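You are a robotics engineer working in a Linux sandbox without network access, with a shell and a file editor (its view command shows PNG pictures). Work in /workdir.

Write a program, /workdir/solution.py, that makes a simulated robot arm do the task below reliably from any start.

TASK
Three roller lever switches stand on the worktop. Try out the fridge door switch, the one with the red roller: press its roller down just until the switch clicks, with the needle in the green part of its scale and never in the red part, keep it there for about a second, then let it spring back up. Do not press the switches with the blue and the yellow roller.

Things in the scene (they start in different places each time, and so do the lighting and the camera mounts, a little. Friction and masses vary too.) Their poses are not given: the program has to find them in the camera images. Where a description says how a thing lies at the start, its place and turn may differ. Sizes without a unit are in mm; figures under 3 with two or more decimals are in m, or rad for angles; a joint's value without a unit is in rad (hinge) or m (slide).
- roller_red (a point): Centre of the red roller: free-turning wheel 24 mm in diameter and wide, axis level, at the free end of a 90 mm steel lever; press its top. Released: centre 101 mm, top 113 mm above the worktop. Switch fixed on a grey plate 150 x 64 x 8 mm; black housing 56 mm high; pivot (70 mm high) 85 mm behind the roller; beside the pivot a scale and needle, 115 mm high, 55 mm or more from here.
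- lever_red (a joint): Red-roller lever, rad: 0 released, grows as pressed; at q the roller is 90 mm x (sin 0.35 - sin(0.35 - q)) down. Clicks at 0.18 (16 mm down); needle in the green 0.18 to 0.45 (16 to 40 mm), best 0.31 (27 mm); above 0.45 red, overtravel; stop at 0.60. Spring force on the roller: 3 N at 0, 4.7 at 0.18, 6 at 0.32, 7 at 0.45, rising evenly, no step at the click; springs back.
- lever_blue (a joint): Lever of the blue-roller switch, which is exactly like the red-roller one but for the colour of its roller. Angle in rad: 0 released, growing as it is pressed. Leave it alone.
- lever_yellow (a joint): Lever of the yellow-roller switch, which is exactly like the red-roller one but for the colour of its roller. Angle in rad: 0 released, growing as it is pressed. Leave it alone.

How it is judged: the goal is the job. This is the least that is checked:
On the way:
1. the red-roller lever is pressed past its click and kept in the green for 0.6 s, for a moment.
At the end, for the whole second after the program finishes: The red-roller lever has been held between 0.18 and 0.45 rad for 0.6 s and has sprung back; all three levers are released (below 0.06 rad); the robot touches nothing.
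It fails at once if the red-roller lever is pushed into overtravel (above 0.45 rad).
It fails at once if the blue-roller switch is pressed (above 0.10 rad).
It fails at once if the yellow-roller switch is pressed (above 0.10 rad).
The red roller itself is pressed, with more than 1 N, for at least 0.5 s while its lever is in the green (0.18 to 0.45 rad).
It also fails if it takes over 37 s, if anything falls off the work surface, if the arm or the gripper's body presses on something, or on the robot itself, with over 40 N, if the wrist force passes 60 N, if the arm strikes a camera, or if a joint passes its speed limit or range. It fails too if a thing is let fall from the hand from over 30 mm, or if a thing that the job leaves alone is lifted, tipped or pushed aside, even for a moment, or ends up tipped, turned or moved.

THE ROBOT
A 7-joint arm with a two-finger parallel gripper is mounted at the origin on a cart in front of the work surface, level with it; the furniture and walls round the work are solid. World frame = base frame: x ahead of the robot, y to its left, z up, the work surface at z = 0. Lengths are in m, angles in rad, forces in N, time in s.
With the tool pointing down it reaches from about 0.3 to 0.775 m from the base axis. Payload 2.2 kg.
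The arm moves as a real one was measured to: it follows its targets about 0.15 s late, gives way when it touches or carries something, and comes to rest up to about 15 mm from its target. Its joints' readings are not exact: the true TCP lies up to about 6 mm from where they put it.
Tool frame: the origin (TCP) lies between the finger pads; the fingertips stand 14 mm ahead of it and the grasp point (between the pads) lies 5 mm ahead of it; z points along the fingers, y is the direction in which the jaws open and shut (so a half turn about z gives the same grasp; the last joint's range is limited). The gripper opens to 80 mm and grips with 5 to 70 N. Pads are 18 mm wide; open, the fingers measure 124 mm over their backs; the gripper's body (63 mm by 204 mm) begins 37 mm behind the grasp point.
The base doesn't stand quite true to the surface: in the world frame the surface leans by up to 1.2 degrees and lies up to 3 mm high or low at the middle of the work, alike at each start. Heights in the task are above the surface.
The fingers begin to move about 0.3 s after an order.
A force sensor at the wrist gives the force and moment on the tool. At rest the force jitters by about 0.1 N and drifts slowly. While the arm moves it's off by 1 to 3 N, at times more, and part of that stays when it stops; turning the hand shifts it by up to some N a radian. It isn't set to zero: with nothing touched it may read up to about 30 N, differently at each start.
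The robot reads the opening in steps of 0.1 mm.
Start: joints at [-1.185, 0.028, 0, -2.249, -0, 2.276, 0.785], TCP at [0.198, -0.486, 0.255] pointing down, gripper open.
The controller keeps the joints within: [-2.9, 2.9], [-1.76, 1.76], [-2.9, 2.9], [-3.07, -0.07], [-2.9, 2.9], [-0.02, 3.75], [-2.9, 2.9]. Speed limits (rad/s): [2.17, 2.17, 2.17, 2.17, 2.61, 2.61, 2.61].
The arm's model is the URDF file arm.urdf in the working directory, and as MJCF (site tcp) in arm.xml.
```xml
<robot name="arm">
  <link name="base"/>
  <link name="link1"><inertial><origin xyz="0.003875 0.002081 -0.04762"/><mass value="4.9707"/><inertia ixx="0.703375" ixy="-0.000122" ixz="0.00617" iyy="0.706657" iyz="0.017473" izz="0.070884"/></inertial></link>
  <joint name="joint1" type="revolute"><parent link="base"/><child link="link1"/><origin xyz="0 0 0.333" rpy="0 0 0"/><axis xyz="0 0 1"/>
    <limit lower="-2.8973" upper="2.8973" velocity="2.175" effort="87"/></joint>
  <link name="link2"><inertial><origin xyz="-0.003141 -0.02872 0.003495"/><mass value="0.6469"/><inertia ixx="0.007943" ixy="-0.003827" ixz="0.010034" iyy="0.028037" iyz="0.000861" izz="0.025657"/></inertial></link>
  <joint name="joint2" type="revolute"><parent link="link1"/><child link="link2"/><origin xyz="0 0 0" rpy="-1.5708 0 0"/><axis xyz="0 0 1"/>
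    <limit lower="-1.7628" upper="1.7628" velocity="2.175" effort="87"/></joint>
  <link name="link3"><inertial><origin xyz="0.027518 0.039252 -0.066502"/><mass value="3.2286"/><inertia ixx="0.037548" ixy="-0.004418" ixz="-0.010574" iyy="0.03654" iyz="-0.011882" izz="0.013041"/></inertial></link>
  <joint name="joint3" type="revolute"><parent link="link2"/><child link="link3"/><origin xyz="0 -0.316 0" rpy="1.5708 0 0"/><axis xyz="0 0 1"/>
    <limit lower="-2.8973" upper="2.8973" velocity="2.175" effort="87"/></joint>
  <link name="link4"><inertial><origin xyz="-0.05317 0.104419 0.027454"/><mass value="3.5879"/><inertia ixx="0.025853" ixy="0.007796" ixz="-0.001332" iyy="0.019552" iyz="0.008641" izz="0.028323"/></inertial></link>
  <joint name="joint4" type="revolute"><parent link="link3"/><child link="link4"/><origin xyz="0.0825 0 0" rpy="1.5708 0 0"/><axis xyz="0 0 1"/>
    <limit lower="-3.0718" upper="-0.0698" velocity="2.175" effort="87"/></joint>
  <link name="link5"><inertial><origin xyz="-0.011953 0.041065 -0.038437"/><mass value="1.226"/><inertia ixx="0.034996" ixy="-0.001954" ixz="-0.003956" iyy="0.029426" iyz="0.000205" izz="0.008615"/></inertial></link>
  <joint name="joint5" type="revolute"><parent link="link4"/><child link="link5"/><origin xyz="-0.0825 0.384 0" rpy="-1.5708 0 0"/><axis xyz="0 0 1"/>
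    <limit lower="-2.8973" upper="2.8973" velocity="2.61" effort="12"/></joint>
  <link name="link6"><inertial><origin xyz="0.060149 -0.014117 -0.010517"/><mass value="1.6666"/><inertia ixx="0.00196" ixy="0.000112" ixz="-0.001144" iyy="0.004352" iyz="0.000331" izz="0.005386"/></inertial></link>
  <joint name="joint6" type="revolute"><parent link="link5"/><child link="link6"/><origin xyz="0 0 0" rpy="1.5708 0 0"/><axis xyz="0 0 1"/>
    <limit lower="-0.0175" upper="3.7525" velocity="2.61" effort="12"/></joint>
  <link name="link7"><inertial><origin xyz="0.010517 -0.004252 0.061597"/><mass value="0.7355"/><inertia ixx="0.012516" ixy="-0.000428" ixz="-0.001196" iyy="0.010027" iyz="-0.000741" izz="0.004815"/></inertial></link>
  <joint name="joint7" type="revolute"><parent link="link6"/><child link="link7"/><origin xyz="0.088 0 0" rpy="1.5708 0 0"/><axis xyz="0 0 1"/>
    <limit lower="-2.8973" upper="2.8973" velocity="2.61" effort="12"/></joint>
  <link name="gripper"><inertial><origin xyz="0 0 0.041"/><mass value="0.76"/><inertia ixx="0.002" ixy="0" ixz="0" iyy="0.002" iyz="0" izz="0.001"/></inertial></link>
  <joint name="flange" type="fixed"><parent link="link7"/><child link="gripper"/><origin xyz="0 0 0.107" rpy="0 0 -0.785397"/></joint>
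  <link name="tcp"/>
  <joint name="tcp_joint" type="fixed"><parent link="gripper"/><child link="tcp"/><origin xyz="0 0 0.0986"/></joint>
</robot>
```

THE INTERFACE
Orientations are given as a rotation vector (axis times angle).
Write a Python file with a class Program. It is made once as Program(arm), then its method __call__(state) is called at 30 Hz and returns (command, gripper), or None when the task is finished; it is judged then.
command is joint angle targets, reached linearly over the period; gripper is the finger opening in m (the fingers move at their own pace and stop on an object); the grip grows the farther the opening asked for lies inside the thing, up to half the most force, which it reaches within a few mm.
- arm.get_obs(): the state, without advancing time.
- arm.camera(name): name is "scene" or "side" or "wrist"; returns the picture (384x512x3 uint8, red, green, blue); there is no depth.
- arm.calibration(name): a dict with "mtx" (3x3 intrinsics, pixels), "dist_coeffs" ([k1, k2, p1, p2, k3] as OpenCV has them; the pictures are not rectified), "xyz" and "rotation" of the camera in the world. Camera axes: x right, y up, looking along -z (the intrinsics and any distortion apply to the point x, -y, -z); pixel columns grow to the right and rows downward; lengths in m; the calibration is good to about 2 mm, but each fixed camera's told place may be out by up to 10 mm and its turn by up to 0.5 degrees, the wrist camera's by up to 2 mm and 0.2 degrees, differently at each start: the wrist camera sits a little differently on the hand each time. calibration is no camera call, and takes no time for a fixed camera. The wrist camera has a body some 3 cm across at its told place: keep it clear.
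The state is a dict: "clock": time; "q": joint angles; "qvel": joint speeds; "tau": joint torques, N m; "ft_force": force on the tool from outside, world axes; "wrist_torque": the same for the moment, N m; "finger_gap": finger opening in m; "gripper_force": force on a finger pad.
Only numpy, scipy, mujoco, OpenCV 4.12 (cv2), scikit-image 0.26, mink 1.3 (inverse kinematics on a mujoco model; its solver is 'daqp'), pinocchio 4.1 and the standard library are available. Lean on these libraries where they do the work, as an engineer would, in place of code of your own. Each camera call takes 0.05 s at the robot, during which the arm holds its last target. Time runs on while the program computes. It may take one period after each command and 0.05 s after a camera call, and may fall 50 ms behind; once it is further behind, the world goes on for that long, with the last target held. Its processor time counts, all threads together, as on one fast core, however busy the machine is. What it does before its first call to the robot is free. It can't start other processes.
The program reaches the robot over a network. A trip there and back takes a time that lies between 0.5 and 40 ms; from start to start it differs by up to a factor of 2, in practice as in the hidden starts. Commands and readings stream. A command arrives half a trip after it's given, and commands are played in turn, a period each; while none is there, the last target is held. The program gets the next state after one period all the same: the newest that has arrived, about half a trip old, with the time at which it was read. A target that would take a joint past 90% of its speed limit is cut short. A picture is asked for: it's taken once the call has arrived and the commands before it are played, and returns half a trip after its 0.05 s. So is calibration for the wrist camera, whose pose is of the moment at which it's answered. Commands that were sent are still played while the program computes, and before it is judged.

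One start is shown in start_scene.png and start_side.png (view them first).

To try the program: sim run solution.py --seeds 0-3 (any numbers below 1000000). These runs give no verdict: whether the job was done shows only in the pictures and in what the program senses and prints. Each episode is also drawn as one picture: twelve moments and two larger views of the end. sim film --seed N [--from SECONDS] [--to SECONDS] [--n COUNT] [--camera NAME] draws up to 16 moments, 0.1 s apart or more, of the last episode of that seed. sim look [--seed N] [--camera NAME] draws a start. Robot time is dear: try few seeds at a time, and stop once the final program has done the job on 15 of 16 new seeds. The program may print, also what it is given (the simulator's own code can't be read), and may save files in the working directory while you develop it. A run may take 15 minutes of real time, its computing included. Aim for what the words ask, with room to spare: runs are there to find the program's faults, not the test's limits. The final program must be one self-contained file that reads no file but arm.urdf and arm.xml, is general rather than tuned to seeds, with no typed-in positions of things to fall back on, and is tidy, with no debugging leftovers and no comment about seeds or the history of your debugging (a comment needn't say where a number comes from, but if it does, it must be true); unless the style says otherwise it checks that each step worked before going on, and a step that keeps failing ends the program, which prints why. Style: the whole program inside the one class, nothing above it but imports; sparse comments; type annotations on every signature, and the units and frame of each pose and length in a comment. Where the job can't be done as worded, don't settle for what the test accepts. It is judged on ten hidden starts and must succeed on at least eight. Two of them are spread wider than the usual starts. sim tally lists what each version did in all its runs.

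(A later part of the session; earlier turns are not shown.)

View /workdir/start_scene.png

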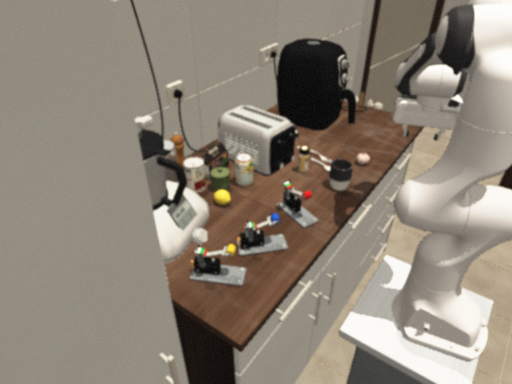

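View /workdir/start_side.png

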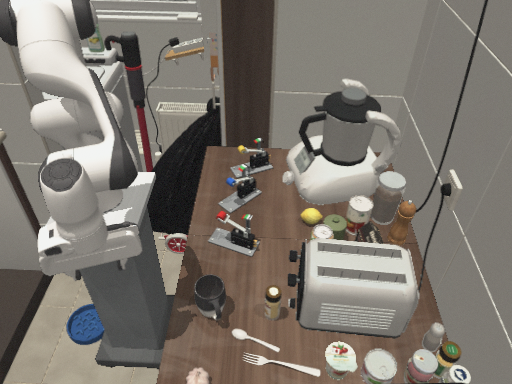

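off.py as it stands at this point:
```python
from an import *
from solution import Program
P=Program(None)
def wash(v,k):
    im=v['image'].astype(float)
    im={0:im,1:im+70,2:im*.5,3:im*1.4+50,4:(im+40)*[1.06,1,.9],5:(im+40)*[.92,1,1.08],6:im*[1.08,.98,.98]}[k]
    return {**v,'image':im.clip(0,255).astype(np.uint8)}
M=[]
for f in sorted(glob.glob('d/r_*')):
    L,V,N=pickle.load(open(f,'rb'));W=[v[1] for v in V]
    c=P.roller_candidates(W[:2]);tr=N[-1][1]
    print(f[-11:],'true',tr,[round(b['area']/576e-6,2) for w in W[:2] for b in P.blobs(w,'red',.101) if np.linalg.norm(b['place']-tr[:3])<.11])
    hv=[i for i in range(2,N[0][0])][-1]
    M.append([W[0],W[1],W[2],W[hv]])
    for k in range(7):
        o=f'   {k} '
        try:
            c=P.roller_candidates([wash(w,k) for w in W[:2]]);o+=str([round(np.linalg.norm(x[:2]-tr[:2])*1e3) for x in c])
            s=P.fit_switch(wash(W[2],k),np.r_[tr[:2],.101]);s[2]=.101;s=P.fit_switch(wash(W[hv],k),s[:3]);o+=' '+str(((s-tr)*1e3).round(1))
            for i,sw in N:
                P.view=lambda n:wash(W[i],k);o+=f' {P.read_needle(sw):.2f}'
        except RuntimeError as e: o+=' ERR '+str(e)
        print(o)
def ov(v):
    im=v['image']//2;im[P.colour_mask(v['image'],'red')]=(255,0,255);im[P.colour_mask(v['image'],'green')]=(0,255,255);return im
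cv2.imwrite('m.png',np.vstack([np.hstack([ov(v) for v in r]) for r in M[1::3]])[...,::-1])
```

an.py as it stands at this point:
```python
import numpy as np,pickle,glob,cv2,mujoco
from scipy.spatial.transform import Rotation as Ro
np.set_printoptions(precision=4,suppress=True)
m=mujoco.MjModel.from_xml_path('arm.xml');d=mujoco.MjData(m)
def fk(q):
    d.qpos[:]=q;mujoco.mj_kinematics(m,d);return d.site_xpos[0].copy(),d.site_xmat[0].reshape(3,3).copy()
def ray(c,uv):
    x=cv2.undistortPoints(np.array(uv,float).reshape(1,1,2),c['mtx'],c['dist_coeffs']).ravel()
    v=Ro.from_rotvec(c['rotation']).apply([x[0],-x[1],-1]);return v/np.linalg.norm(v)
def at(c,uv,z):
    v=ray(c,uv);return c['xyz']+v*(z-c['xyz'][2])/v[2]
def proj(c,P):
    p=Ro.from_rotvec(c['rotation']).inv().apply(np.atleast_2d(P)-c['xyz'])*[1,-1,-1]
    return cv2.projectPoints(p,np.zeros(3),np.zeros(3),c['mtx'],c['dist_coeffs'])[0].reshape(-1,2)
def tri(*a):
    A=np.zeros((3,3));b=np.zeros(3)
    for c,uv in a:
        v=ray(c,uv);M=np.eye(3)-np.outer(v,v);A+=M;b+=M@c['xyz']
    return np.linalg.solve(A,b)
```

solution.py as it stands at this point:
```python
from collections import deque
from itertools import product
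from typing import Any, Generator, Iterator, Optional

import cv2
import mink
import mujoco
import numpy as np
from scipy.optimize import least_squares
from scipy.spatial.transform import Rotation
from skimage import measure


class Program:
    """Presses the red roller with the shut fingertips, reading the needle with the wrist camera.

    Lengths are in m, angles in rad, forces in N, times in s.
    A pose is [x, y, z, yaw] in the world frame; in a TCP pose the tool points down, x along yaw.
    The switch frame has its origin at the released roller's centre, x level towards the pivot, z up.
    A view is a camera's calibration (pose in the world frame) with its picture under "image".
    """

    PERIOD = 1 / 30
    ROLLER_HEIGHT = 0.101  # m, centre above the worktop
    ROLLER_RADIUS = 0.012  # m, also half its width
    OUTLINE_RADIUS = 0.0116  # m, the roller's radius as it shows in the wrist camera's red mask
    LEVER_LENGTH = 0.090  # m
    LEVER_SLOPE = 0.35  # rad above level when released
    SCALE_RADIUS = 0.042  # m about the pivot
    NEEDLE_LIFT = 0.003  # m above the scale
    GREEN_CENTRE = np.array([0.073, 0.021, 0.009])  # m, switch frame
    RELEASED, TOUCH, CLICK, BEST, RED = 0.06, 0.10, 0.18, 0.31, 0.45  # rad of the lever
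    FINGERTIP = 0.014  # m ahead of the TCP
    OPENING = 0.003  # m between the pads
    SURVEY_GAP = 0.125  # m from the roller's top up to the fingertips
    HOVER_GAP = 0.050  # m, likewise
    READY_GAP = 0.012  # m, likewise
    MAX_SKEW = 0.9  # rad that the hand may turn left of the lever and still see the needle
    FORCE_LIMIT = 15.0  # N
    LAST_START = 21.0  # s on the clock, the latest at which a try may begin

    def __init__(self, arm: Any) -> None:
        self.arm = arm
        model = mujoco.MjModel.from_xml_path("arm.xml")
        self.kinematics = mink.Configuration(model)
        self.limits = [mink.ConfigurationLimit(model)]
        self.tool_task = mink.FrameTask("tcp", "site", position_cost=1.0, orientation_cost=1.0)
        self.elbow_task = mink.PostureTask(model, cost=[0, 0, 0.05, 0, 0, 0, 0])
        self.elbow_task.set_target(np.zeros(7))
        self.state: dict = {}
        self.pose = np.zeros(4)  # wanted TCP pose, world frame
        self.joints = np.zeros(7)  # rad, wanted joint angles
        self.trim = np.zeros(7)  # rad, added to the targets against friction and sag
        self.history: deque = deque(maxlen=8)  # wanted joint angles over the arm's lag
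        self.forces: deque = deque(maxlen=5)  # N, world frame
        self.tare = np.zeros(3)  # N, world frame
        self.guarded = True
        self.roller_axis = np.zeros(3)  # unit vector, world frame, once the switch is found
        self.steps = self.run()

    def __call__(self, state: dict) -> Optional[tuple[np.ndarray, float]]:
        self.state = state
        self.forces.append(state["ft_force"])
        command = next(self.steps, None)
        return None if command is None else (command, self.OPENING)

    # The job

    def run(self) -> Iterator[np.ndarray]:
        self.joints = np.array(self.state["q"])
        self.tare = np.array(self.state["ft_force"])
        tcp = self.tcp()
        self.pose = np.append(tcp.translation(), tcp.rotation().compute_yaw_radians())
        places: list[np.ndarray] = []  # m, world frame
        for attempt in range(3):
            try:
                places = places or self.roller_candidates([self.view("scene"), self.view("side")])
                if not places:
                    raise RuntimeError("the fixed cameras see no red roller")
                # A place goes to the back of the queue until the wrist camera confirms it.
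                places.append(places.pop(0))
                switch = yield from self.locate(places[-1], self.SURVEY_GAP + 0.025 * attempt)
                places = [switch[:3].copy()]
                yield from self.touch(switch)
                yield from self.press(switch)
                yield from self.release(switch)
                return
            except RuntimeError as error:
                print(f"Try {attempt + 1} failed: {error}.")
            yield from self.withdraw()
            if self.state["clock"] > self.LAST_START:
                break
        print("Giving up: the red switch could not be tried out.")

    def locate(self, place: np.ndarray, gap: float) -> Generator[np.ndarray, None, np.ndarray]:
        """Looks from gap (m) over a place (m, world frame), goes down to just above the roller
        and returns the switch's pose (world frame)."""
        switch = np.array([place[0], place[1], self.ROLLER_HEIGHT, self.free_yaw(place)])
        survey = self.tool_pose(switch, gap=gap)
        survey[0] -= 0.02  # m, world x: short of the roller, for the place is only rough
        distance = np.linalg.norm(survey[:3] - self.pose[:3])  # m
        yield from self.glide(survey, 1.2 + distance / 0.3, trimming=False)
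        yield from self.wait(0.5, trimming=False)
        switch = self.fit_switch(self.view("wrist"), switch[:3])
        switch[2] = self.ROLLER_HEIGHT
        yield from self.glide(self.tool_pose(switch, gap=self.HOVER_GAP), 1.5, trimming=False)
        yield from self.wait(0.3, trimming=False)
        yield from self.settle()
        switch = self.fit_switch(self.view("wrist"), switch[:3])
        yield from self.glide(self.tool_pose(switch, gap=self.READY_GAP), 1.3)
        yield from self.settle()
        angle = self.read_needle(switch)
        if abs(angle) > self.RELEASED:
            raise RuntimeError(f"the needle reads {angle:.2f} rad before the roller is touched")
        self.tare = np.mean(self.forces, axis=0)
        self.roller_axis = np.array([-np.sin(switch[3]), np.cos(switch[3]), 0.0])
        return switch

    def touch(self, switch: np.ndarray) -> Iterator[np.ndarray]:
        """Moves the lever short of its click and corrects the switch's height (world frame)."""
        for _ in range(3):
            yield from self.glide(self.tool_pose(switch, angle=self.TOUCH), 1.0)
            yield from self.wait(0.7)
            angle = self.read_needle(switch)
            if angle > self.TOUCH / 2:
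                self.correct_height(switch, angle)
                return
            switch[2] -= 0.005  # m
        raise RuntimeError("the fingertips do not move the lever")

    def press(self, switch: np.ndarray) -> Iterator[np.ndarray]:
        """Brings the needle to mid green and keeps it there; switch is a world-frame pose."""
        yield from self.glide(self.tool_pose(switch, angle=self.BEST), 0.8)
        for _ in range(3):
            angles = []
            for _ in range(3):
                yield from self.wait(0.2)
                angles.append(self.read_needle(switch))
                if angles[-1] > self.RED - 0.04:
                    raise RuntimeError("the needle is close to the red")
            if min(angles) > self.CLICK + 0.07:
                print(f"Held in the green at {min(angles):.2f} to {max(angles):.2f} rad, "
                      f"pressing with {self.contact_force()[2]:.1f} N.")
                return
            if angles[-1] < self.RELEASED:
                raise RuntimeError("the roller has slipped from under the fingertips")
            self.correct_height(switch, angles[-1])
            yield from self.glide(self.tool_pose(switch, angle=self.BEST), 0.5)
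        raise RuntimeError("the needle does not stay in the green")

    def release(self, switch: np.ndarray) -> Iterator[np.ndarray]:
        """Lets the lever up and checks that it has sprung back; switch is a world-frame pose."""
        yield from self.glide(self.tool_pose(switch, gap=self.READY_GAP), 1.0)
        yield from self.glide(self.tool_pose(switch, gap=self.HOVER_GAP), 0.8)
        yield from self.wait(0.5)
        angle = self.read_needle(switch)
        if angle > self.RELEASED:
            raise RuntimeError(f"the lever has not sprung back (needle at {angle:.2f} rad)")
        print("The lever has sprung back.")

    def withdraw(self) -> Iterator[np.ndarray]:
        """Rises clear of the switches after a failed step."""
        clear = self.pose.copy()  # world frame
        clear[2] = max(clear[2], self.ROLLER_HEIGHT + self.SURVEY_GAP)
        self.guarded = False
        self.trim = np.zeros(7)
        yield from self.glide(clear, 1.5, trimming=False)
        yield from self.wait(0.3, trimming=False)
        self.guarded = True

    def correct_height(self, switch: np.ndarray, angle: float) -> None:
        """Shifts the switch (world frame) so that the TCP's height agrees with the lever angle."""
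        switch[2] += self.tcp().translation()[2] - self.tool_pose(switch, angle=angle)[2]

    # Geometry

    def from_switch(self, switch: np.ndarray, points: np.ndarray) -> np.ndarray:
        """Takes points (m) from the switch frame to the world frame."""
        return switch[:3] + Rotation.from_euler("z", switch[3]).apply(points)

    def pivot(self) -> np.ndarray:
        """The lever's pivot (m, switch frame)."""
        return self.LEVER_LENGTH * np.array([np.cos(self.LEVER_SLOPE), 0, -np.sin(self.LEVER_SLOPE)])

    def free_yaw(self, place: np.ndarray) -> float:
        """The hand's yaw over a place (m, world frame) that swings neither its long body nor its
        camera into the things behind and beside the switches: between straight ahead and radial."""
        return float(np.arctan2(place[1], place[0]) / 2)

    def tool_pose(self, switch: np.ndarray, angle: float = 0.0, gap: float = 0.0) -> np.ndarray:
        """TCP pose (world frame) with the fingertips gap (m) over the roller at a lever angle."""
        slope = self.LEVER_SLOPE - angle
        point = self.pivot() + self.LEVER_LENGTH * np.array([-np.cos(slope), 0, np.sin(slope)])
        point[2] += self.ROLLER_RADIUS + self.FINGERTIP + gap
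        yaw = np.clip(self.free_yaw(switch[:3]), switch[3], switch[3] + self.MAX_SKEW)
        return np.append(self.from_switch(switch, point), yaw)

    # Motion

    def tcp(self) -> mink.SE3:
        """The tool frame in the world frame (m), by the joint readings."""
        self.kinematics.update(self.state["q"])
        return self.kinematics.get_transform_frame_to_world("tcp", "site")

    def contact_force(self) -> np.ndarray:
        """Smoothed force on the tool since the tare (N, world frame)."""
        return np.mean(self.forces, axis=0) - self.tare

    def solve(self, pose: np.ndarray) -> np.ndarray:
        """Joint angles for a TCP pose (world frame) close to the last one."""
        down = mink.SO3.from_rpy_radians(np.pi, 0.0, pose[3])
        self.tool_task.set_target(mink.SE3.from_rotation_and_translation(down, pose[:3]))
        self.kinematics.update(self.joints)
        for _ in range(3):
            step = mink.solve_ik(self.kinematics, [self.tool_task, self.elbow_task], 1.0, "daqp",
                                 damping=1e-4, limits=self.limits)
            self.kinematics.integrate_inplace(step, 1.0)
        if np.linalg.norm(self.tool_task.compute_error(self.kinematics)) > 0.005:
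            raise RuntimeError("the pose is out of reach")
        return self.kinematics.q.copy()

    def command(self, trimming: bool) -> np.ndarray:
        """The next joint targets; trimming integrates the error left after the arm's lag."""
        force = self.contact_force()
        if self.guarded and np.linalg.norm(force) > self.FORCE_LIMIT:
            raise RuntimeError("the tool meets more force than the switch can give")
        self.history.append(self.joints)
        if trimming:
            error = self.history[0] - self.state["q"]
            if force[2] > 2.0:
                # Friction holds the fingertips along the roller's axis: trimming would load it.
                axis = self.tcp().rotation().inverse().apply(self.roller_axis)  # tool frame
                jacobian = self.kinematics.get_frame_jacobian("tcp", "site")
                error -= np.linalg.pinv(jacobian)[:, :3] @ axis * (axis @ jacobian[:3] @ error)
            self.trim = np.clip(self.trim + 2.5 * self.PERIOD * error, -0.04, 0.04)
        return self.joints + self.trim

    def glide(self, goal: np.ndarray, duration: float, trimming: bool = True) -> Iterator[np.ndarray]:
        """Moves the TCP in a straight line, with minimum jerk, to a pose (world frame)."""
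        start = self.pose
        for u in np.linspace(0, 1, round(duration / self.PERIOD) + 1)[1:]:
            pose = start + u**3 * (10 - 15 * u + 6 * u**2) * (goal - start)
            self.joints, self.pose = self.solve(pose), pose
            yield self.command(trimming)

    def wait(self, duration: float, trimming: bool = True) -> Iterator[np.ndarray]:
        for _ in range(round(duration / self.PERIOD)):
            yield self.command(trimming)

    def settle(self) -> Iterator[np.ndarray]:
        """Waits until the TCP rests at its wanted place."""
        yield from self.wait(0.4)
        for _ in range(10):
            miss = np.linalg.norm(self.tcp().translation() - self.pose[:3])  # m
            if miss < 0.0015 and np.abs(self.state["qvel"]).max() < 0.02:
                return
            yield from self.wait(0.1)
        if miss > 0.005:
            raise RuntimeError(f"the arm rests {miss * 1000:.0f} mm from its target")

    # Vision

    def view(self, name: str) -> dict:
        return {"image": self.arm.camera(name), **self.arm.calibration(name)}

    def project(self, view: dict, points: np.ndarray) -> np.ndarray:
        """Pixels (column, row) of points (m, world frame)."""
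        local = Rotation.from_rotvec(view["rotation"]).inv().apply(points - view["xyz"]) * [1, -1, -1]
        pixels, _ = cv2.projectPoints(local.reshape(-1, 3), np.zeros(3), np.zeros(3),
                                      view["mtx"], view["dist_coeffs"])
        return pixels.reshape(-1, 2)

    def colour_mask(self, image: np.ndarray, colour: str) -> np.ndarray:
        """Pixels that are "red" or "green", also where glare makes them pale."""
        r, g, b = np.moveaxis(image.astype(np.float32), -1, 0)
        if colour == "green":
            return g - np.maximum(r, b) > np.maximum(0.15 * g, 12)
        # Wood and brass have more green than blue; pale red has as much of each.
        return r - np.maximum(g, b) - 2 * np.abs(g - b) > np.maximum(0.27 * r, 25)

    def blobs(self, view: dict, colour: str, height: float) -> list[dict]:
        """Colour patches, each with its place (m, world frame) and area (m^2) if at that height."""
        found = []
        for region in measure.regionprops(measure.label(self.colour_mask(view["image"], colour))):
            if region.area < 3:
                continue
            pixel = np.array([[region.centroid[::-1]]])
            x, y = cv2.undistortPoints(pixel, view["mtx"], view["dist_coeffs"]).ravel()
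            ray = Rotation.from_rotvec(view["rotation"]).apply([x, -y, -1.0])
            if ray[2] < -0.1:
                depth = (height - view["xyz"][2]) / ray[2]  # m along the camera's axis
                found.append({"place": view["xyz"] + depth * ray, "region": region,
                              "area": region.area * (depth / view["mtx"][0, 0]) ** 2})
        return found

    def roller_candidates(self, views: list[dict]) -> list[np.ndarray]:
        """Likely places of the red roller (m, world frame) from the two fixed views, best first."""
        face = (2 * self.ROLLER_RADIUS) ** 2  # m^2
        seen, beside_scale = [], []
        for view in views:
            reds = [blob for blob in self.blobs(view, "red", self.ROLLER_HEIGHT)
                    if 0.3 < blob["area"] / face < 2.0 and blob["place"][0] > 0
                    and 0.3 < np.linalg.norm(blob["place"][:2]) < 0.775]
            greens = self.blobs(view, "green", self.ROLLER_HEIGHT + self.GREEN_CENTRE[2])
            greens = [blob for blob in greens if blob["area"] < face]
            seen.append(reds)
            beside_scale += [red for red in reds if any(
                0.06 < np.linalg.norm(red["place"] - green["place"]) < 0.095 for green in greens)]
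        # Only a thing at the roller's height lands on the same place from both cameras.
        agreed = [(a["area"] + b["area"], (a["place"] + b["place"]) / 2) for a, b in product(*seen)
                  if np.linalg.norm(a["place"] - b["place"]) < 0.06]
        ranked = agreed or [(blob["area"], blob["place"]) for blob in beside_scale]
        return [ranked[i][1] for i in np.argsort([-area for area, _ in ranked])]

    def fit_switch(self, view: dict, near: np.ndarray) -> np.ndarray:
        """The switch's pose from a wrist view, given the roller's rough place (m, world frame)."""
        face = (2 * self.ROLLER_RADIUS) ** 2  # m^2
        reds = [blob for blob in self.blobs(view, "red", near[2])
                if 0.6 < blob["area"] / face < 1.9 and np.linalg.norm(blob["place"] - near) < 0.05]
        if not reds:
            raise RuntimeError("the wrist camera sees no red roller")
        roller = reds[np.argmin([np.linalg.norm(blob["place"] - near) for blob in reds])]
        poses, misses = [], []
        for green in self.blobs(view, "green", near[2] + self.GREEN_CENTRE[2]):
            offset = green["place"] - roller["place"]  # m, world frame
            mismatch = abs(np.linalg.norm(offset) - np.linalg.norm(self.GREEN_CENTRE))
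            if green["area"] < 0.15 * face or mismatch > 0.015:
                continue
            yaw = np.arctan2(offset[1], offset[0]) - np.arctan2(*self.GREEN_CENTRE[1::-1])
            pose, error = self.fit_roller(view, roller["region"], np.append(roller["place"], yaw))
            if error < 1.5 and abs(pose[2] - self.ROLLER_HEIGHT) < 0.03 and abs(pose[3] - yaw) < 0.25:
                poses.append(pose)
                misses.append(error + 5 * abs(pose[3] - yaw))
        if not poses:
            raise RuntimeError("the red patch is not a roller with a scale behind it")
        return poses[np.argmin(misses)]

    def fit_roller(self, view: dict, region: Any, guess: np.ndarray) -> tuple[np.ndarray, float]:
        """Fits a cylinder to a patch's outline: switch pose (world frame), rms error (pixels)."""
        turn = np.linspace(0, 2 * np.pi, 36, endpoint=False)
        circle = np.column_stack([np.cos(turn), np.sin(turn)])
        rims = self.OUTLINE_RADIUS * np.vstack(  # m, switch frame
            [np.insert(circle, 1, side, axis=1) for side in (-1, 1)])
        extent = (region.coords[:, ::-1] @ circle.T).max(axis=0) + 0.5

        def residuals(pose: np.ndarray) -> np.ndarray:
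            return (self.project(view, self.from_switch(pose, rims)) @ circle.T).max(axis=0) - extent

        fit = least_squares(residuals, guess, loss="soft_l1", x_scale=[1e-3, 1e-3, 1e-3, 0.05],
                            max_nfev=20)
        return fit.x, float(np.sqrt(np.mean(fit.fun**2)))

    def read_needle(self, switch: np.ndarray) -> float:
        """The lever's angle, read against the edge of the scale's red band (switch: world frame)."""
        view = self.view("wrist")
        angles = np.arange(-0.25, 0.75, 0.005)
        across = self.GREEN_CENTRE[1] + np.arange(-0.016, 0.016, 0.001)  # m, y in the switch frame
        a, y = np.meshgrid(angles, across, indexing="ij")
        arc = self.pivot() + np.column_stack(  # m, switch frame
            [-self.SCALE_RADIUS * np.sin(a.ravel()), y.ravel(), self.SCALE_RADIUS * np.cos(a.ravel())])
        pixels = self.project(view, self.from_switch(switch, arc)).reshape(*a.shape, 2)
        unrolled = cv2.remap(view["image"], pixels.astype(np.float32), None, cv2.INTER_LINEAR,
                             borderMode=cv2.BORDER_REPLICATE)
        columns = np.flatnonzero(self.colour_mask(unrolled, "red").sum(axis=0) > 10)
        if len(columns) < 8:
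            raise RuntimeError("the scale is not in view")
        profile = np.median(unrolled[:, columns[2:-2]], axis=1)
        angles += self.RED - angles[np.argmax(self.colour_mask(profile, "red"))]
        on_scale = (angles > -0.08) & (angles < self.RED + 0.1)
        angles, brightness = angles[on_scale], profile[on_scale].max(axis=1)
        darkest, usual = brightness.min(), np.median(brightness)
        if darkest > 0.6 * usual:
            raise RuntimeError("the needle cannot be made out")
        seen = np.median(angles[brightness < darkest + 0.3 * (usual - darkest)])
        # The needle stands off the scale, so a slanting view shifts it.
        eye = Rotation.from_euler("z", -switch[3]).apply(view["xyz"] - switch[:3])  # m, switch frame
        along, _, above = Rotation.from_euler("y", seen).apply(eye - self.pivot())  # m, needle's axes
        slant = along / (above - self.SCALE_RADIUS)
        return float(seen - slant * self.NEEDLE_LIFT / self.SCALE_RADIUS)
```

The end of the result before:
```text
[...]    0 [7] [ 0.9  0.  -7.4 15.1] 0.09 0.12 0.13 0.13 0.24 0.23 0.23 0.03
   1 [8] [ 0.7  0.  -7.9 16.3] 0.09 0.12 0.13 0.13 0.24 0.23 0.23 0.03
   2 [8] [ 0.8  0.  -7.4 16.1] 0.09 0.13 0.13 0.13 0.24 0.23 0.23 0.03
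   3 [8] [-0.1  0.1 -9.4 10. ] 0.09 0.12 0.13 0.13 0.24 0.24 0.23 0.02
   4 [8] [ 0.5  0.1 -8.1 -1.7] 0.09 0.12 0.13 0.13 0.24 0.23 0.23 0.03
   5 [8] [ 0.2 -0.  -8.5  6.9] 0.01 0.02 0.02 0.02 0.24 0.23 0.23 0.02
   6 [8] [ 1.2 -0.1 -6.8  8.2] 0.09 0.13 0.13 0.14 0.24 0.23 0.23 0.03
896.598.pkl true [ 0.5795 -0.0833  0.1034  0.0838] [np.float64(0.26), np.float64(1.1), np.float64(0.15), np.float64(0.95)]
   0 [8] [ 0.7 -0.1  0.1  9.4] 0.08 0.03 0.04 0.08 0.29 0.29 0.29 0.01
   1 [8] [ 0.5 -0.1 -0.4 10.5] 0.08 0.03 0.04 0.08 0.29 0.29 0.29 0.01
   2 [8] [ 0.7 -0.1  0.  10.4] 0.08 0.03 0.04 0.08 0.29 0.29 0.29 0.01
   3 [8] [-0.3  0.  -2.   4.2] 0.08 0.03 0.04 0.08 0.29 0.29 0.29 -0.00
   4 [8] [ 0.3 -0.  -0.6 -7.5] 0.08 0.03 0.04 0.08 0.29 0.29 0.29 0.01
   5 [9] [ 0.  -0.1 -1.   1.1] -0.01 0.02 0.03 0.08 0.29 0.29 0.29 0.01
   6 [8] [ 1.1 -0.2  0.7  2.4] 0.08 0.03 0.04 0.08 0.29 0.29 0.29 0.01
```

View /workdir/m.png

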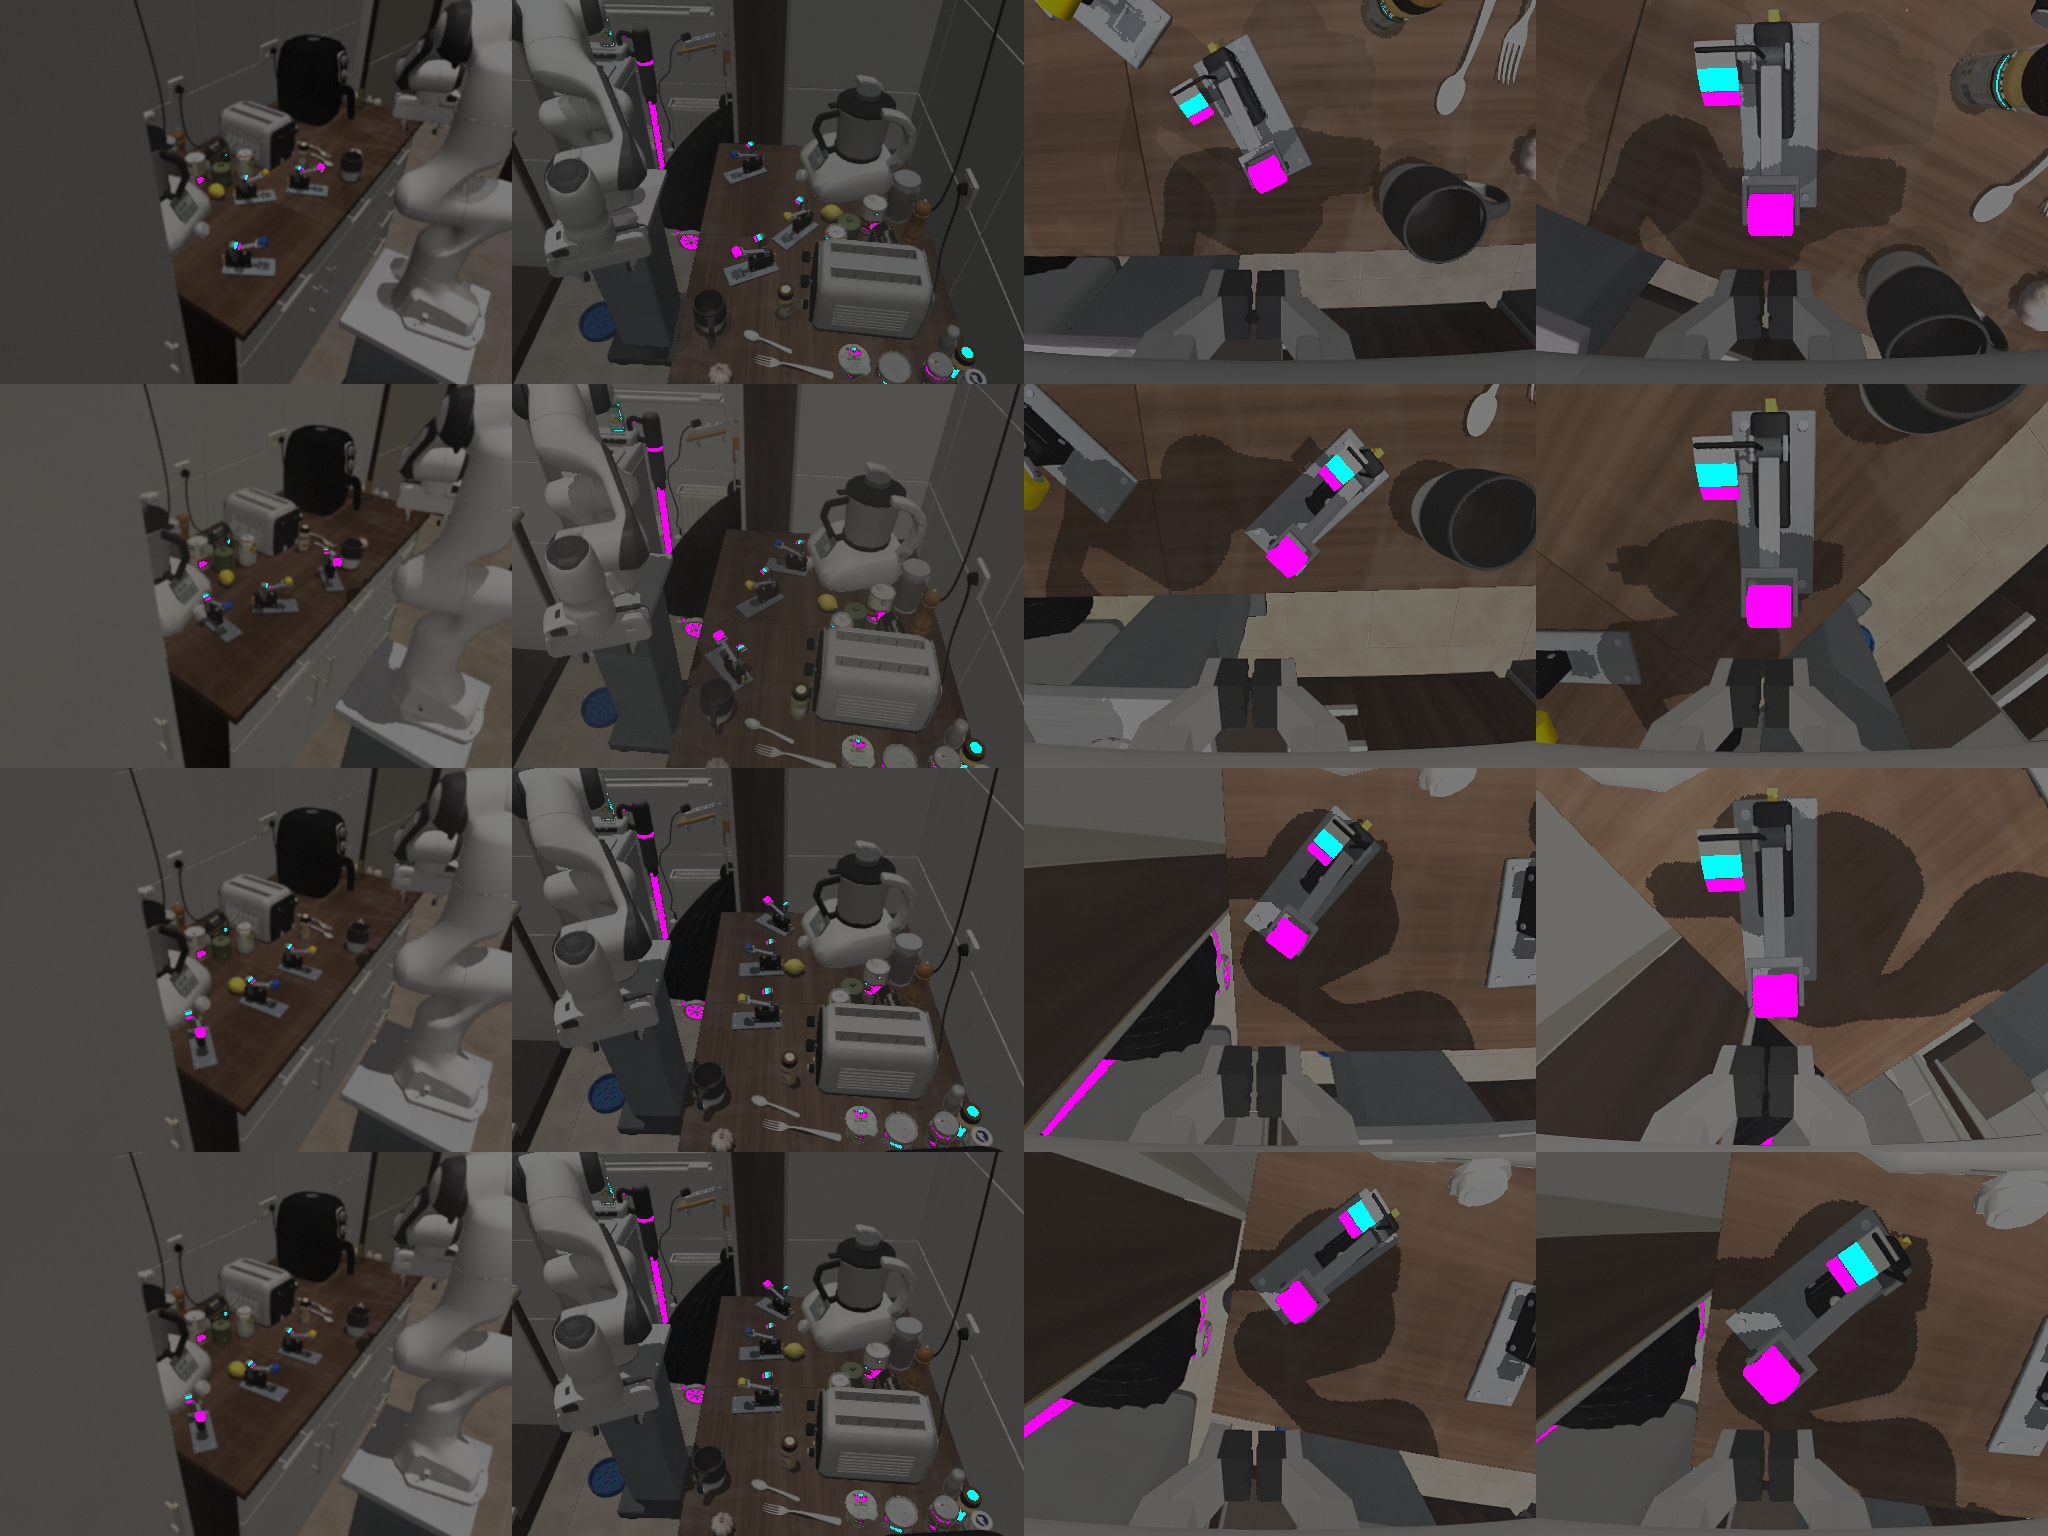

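```bash
cd /workdir; python - <<'E'
s=open('solution.py').read()
def rep(a,b):
    global s
    assert s.count(a)==1,a
    s=s.replace(a,b)
rep("return g - np.maximum(r, b) > np.maximum(0.15 * g, 12)","return (g - r > np.maximum(0.22 * g, 15)) & (g >= b)")
rep("0.0116","0.0117")
i=s.index("        # Only a thing at the roller");j=s.index("    def fit_switch")
s=s[:i]+'''        # Only a thing at the roller's height lands on the same place from both cameras.
        pairs = [(a, b) for a, b in product(*seen) if np.linalg.norm(a["place"] - b["place"]) < 0.06]
        pairs = pairs or [(blob, blob) for blob in beside_scale]
        costs = [np.linalg.norm(a["place"] - b["place"]) / 0.03
                 + abs(np.log(a["area"] / face)) + abs(np.log(b["area"] / face)) for a, b in pairs]
        return [(pairs[i][0]["place"] + pairs[i][1]["place"]) / 2 for i in np.argsort(costs)]

'''+s[j:]
open('solution.py','w').write(s)
E
cat > dbg.py <<'E'
exec(open('off.py').read().split('M=[]')[0])
L,V,N=pickle.load(open('d/r_1799217896.598.pkl','rb'))
o=[];rm=cv2.remap
def spy(*a,**k):
    u=rm(*a,**k);o.append(u);m=u.copy();m[P.colour_mask(u,'red')]=(255,0,255);o.append(m);return u
cv2.remap=spy
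for k in (0,5):
  for i,sw in N[:4]:
    P.view=lambda n:wash(V[i][1],k);print(P.read_needle(sw))
cv2.imwrite('m.png',cv2.resize(np.hstack(o),None,fx=3,fy=3,interpolation=0)[...,::-1])
E
python dbg.py
```

View /workdir/m.png

```text
0.07802188176958948
0.030878801257545038
0.04011893149162281
0.07860122963941693
-0.005175829806777384
0.024135138758516125
0.028971205143139035
0.07860122963941693
```

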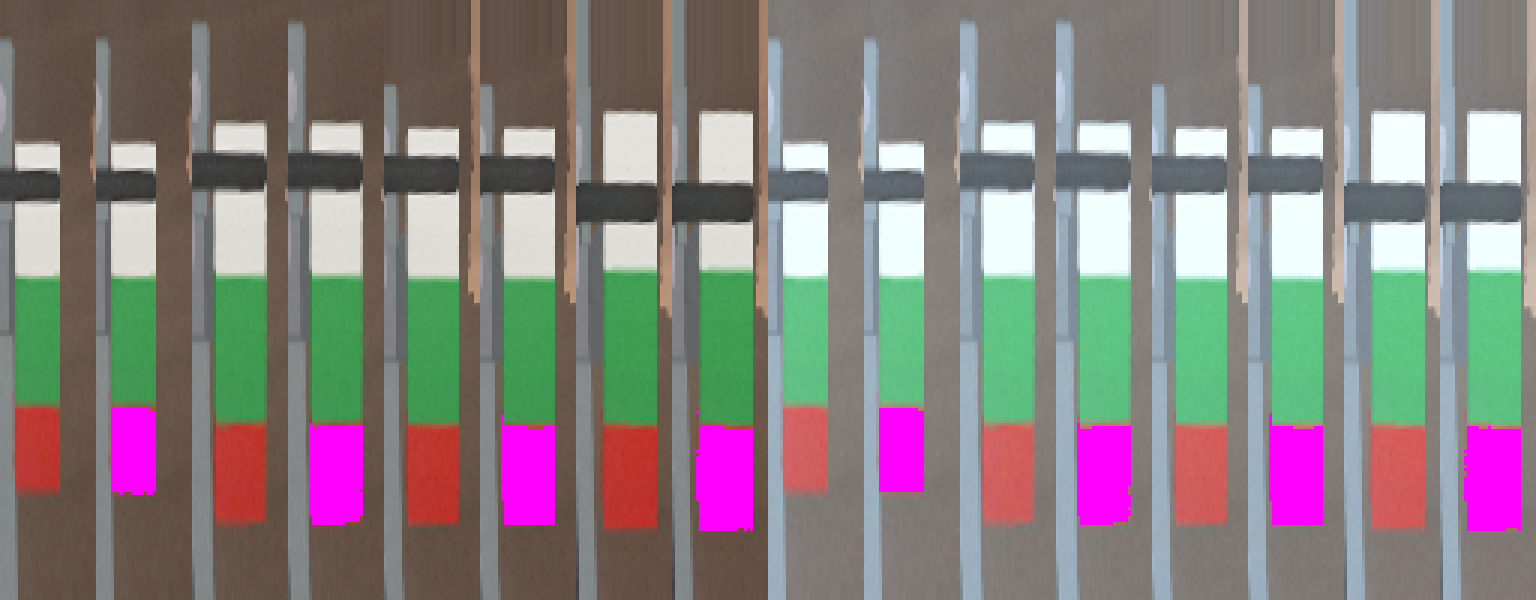

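```bash
cd /workdir; python - <<'E'
s=open('solution.py').read()
def rep(a,b):
    global s
    assert s.count(a)==1,a
    s=s.replace(a,b)
rep('''        on_scale = (angles > -0.08) & (angles < self.RED + 0.1)
        angles, brightness = angles[on_scale], profile[on_scale].max(axis=1)
        darkest, usual = brightness.min(), np.median(brightness)
''','''        brightness = profile.max(axis=1)
        on_scale = (angles > -0.08) & (angles < self.RED + 0.1)
        usual = np.median(brightness[on_scale])
        on_scale &= np.cumsum(on_scale & (brightness > 0.75 * usual)) > 0  # from the white band on
        angles, brightness = angles[on_scale], brightness[on_scale]
        darkest = brightness.min()
''')
open('solution.py','w').write(s)
E
python off.py > o.txt; grep -c ERR o.txt; grep -v '^   [1246]' o.txt | cut -c1-110;  cat solution.py wrap.txt > dev.py; sim run dev.py --seeds 106
```

```text
0
192.521.pkl true [ 0.3664 -0.4019  0.101   0.0683] [np.float64(0.14), np.float64(1.16), np.float64(0.17), np.f
   0 [7] [ 2.1 -0.1 -0.2 -5. ] 0.16 0.30 0.30 0.30 0.01
   3 [7] [ 1.8 -0.1 -0.9 22.4] 0.16 0.30 0.30 0.30 -0.00
   5 [7] [ 1.8 -0.1 -0.7 19.7] 0.16 0.30 0.30 0.30 0.01
193.336.pkl true [ 0.456  -0.3001  0.1019  0.4625] [np.float64(1.14), np.float64(0.11), np.float64(0.23), np.f
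   0 [2] [ 2.1  0.6 -2.3  2.3] 0.18 0.31 0.31 0.31 0.02
   3 [1] [ 2.   0.6 -2.5 -7.9] 0.18 0.31 0.31 0.31 0.01
   5 [3] [  1.5   0.5  -3.5 -20.8] 0.18 0.31 0.31 0.31 0.01
194.335.pkl true [ 0.4154  0.1555  0.097  -0.3027] [np.float64(0.29), np.float64(1.27), np.float64(0.97), np.f
   0 [14] [ 2.4 -1.2  1.2 -1.5] 0.15 0.34 0.34 0.34 0.01
   3 [15] [ 1.6 -0.9 -0.9  6.1] 0.17 0.33 0.32 0.32 -0.00
   5 [15] [  1.7  -1.    0.1 -10.6] 0.15 0.34 0.34 0.34 -0.00
292.488.pkl true [ 0.4175  0.1544  0.0976 -0.3107] [np.float64(0.29), np.float64(1.27), np.float64(0.97), np.f
   0 [16] [ 0.2 -0.3  0.4 10.6] 0.10 0.31 0.31 0.31 -0.00
   3 [16] [-0.3  0.  -1.2  9.1] 0.12 0.31 0.30 0.30 -0.01
   5 [16] [-0.3  0.1 -0.7 -8.4] 0.10 0.30 0.30 0.30 -0.01
292.853.pkl true [ 0.3993 -0.2943  0.1006 -0.7939] [np.float64(0.22), np.float64(1.38), np.float64(1.76), np.f
   0 [15] [  0.1  -0.1  -0.7 -10.9] 0.11 0.30 0.30 0.30 0.01
   3 [16] [-0.   0.1 -1.1 -4.2] 0.10 0.30 0.30 0.30 0.00
   5 [15] [-0.3  0.5 -1.8 -1.6] 0.11 0.30 0.30 0.30 0.00
293.746.pkl true [ 0.3832 -0.3231  0.1007 -0.2622] [np.float64(0.17), np.float64(1.37), np.float64(1.65), np.f
   0 [6] [ 0.2 -0.2  0.9  2.7] 0.11 0.30 0.30 0.30 0.00
   3 [6] [ 0.2 -0.2  0.7  5. ] 0.10 0.30 0.29 0.30 0.01
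   5 [6] [-0.6  0.3 -0.9 -0.4] 0.11 0.30 0.30 0.30 0.00
298.184.pkl true [0.4462 0.2008 0.0987 0.872 ] [np.float64(1.07), np.float64(0.13), np.float64(0.26), np.float
   0 [6] [ 0.4  0.2  1.2 -5.4] 0.10 0.31 0.31 0.31 0.00
   3 [5] [-0.4 -0.3 -0.7  3.6] 0.10 0.30 0.30 0.30 -0.01
   5 [5] [-0.4 -0.3 -0.7  2.6] 0.10 0.31 0.30 0.30 -0.00
335.581.pkl true [ 0.5077  0.2732  0.0993 -0.6318] [np.float64(0.21), np.float64(1.15), np.float64(1.01)]
   0 [15] [  0.1  -0.2   1.7 -13.8] 0.08 0.30 0.30 0.30 0.00
   3 [16] [-0.5  0.4 -0.1  1.9] 0.07 0.30 0.30 0.30 0.00
   5 [16] [-0.4  0.4  0.2 -1.7] 0.08 0.30 0.30 0.30 0.00
651.062.pkl true [ 0.3988 -0.2941  0.1005 -0.8197] [np.float64(0.22), np.float64(1.38), np.float64(1.76), np.f
   0 [15] [ 0.1 -0.1 -1.5  9.4] 0.12 0.31 0.30 0.30 0.01
   3 [15] [-0.3  0.  -2.5  1.8] 0.12 0.31 0.31 0.31 0.01
   5 [15] [-0.3  0.2 -2.2 14.2] 0.13 0.31 0.30 0.30 0.01
657.051.pkl true [ 0.4051  0.1342  0.098  -0.4197] [np.float64(0.3), np.float64(1.3), np.float64(0.95)]
   0 [6] [ -0.4  -0.    0.7 -22.1] 0.09 0.30 0.30 0.30 -0.00
   3 [6] [ -0.5  -0.    0.1 -16.3] 0.09 0.30 0.30 0.30 0.00
   5 [6] [-0.6 -0.  -0.1  0. ] 0.09 0.30 0.30 0.30 -0.00
663.178.pkl true [ 0.5088  0.2728  0.0994 -0.6566] [np.float64(0.21), np.float64(1.15), np.float64(1.01)]
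   0 [16] [ 0.1  0.   1.  -5.7] 0.09 0.30 0.30 0.30 -0.00
   3 [17] [-0.2 -0.1  0.2 -4.8] 0.09 0.30 0.30 0.30 -0.01
   5 [17] [-0.4  0.   0.2 -2.8] 0.09 0.30 0.30 0.30 -0.00
777.366.pkl true [ 0.5793 -0.0833  0.1109  0.078 ] [np.float64(0.26), np.float64(1.1), np.float64(0.15), np.fl
   0 [7] [ 0.3  0.1 -8.7 15.1] 0.09 0.12 0.13 0.13 0.24 0.23 0.23 0.03
   3 [8] [ -0.8   0.2 -10.8  10. ] 0.09 0.12 0.13 0.13 0.24 0.24 0.23 0.02
   5 [8] [-0.4  0.  -9.8  7.3] 0.09 0.13 0.13 0.13 0.24 0.23 0.23 0.03
896.598.pkl true [ 0.5795 -0.0833  0.1034  0.0838] [np.float64(0.26), np.float64(1.1), np.float64(0.15), np.fl
   0 [8] [ 0.1 -0.  -1.2  9.4] 0.08 0.03 0.04 0.08 0.29 0.29 0.29 0.01
   3 [8] [-0.9  0.1 -3.3  4.2] 0.08 0.03 0.04 0.08 0.29 0.29 0.29 -0.00
   5 [9] [-0.6 -0.  -2.3  1.5] 0.08 0.03 0.04 0.08 0.29 0.29 0.29 0.01
seed 106: ran (15.92 s)
  peaks (forces smoothed over 0.04 s; joint_speed as a share of its limit): {'wrist_N': 5.54, 'joint_speed': 0.24}
  printed:
    cand [[0.455, -0.277, 0.101]]
    2.9 fit [ 0.4527 -0.2746  0.101  -0.1595] [ 0.4521 -0.2747  0.0993 -0.182 ] 0.28
    5.6 fit [ 0.4528 -0.2732  0.101  -0.1553] [ 0.4525 -0.2736  0.1001 -0.1652] 0.38
    8.4 needle -0.003 zsw 0.1001 implied 0.1105 err [ 0.7 -0.6 -1.4] [-1.8 -1.3  0. ]
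    10.2 needle 0.114 zsw 0.1001 implied 0.1016 err [-0.2  1.8  0.2] [0.5 1.4 4. ]
    11.4 needle 0.297 zsw 0.1016 implied 0.1003 err [ 1.6  1.7 -0.1] [ 0.3 -0.1  5.4]
    11.7 needle 0.303 zsw 0.1016 implied 0.1010 err [ 1.7  1.7 -0. ] [0.3 0.4 5.5]
    12.0 needle 0.303 zsw 0.1016 implied 0.1010 err [ 1.7  1.7 -0. ] [0.3 0.4 5.5]
    Held in the green at 0.30 to 0.30 rad, pressing with 5.5 N.
    14.5 needle 0.005 zsw 0.1016 implied 0.1545 err [-1.6  0.6  2.4] [-0.3  0.   0.1]
    The lever has sprung back.
    log 1799218480.512
seed 106 drawn, picture: /workdir/pics/film_28_106.png
1 run
```

```bash
cd /workdir; python -c "
from an import *
from solution import Program
P=Program(None);L,V,N=pickle.load(open('d/r_1799218480.512.pkl','rb'));v=V[3][1]
u,w=P.project(v,N[0][1][:3])[0].astype(int);x=v['image'][w-15:w+15,u-15:u+15].reshape(-1,3).astype(float);r,g,b=x.T
print(np.median(x,0),np.percentile((r-np.maximum(g,b)-2*abs(g-b))/r,[1,50]))"; awk 'length>105' solution.py; sim run solution.py --seeds 200-207
```

```text
[233. 111. 114.] [0.2718 0.4731]
seed 200: ran (16.52 s)
  peaks (forces smoothed over 0.04 s; joint_speed as a share of its limit): {'wrist_N': 5.9, 'joint_speed': 0.36}
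  printed:
    Held in the green at 0.31 to 0.31 rad, pressing with 5.4 N.
    The lever has sprung back.
seed 201: ran (27.92 s)
  peaks (forces smoothed over 0.04 s; joint_speed as a share of its limit): {'wrist_N': 0.7, 'joint_speed': 0.25}
  printed:
    Try 1 failed: the needle cannot be made out.
    Try 2 failed: the needle cannot be made out.
    Try 3 failed: the needle cannot be made out.
    Giving up: the red switch could not be tried out.
seed 202: ran (17.3 s)
  peaks (forces smoothed over 0.04 s; joint_speed as a share of its limit): {'wrist_N': 6.4, 'joint_speed': 0.46}
  printed:
    Held in the green at 0.30 to 0.30 rad, pressing with 5.5 N.
    The lever has sprung back.
seed 203: ran (15.29 s)
  peaks (forces smoothed over 0.04 s; joint_speed as a share of its limit): {'wrist_N': 5.48, 'joint_speed': 0.27}
  printed:
    Held in the green at 0.30 to 0.30 rad, pressing with 5.3 N.
    The lever has sprung back.
seed 204: ran (15.71 s)
  peaks (forces smoothed over 0.04 s; joint_speed as a share of its limit): {'wrist_N': 6.66, 'joint_speed': 0.33}
  printed:
    Held in the green at 0.30 to 0.30 rad, pressing with 5.4 N.
    The lever has sprung back.
seed 205: ran (16.04 s)
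  peaks (forces smoothed over 0.04 s; joint_speed as a share of its limit): {'wrist_N': 5.49, 'joint_speed': 0.28}
  printed:
    Held in the green at 0.30 to 0.30 rad, pressing with 5.5 N.
    The lever has sprung back.
seed 206: ran (16.66 s)
  peaks (forces smoothed over 0.04 s; joint_speed as a share of its limit): {'wrist_N': 5.53, 'joint_speed': 0.34}
  printed:
    Held in the green at 0.31 to 0.31 rad, pressing with 5.6 N.
    The lever has sprung back.
seed 207: ran (14.91 s)
  peaks (forces smoothed over 0.04 s; joint_speed as a share of its limit): {'wrist_N': 5.47, 'joint_speed': 0.23}
  printed:
    Held in the green at 0.30 to 0.30 rad, pressing with 5.6 N.
    The lever has sprung back.
seed 200 drawn, picture: /workdir/pics/film_36_200.png
seed 201 drawn, picture: /workdir/pics/film_36_201.png
seed 202 drawn, picture: /workdir/pics/film_36_202.png
seed 203 drawn, picture: /workdir/pics/film_36_203.png
seed 204 drawn, picture: /workdir/pics/film_36_204.png
seed 205 drawn, picture: /workdir/pics/film_36_205.png
seed 206 drawn, picture: /workdir/pics/film_36_206.png
seed 207 drawn, picture: /workdir/pics/film_36_207.png
8 run
```

```bash
cd /workdir; cat solution.py > probe.py; cat >> probe.py <<'E'
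import pickle
Base=Program
class Program(Base):
    stop=False
    def __call__(s,st):
        return None if s.stop else Base.__call__(s,st)
    def read_needle(s,sw):
        pickle.dump((s.view('wrist'),sw),open('d/v201.pkl','wb')); s.stop=True
        return 0.
E
sim run probe.py --seeds 201; python -c "
from an import *
from solution import Program
np.set_printoptions(linewidth=200)
P=Program(None);v,sw=pickle.load(open('d/v201.pkl','rb'));im=v['image'];P.view=lambda n:v
o=[];rm=cv2.remap
def spy(*a,**k):
    u=rm(*a,**k);o.append(u);return u
cv2.remap=spy
try: print(P.read_needle(sw))
except RuntimeError as e: print(e)
print(o[0][20:180:4,16].T)
cv2.imwrite('m.png',np.hstack([cv2.resize(im,None,fx=2,fy=2),cv2.resize(o[0],(128,768))])[...,::-1])"
```

View /workdir/m.png

```text
seed 201: ran (9.23 s)
  peaks (forces smoothed over 0.04 s; joint_speed as a share of its limit): {'wrist_N': 0.7, 'joint_speed': 0.25}
seed 201 drawn, picture: /workdir/pics/film_37_201.png
1 run
the needle cannot be made out
[[197 198 201 200 244 247 249 157 164 163 233 247 247 247 247 247 247 250 146 138 131 122 114 106 101  97  98  96 102 105 103 254 247 247 247 247 247 247 247 247]
 [170 175 179 179 241 247 249 158 168 165 234 247 247 247 247 247 247 247 245 245 245 245 245 244 243 243 243 241 242 242 243  98 108 111 116 117 117 119 116 115]
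 [150 154 161 161 238 247 249 150 159 156 232 247 247 247 247 247 247 249 176 172 168 163 157 151 148 146 145 141 143 143 142  81  86  87  91  92  92  93  90  92]]
```

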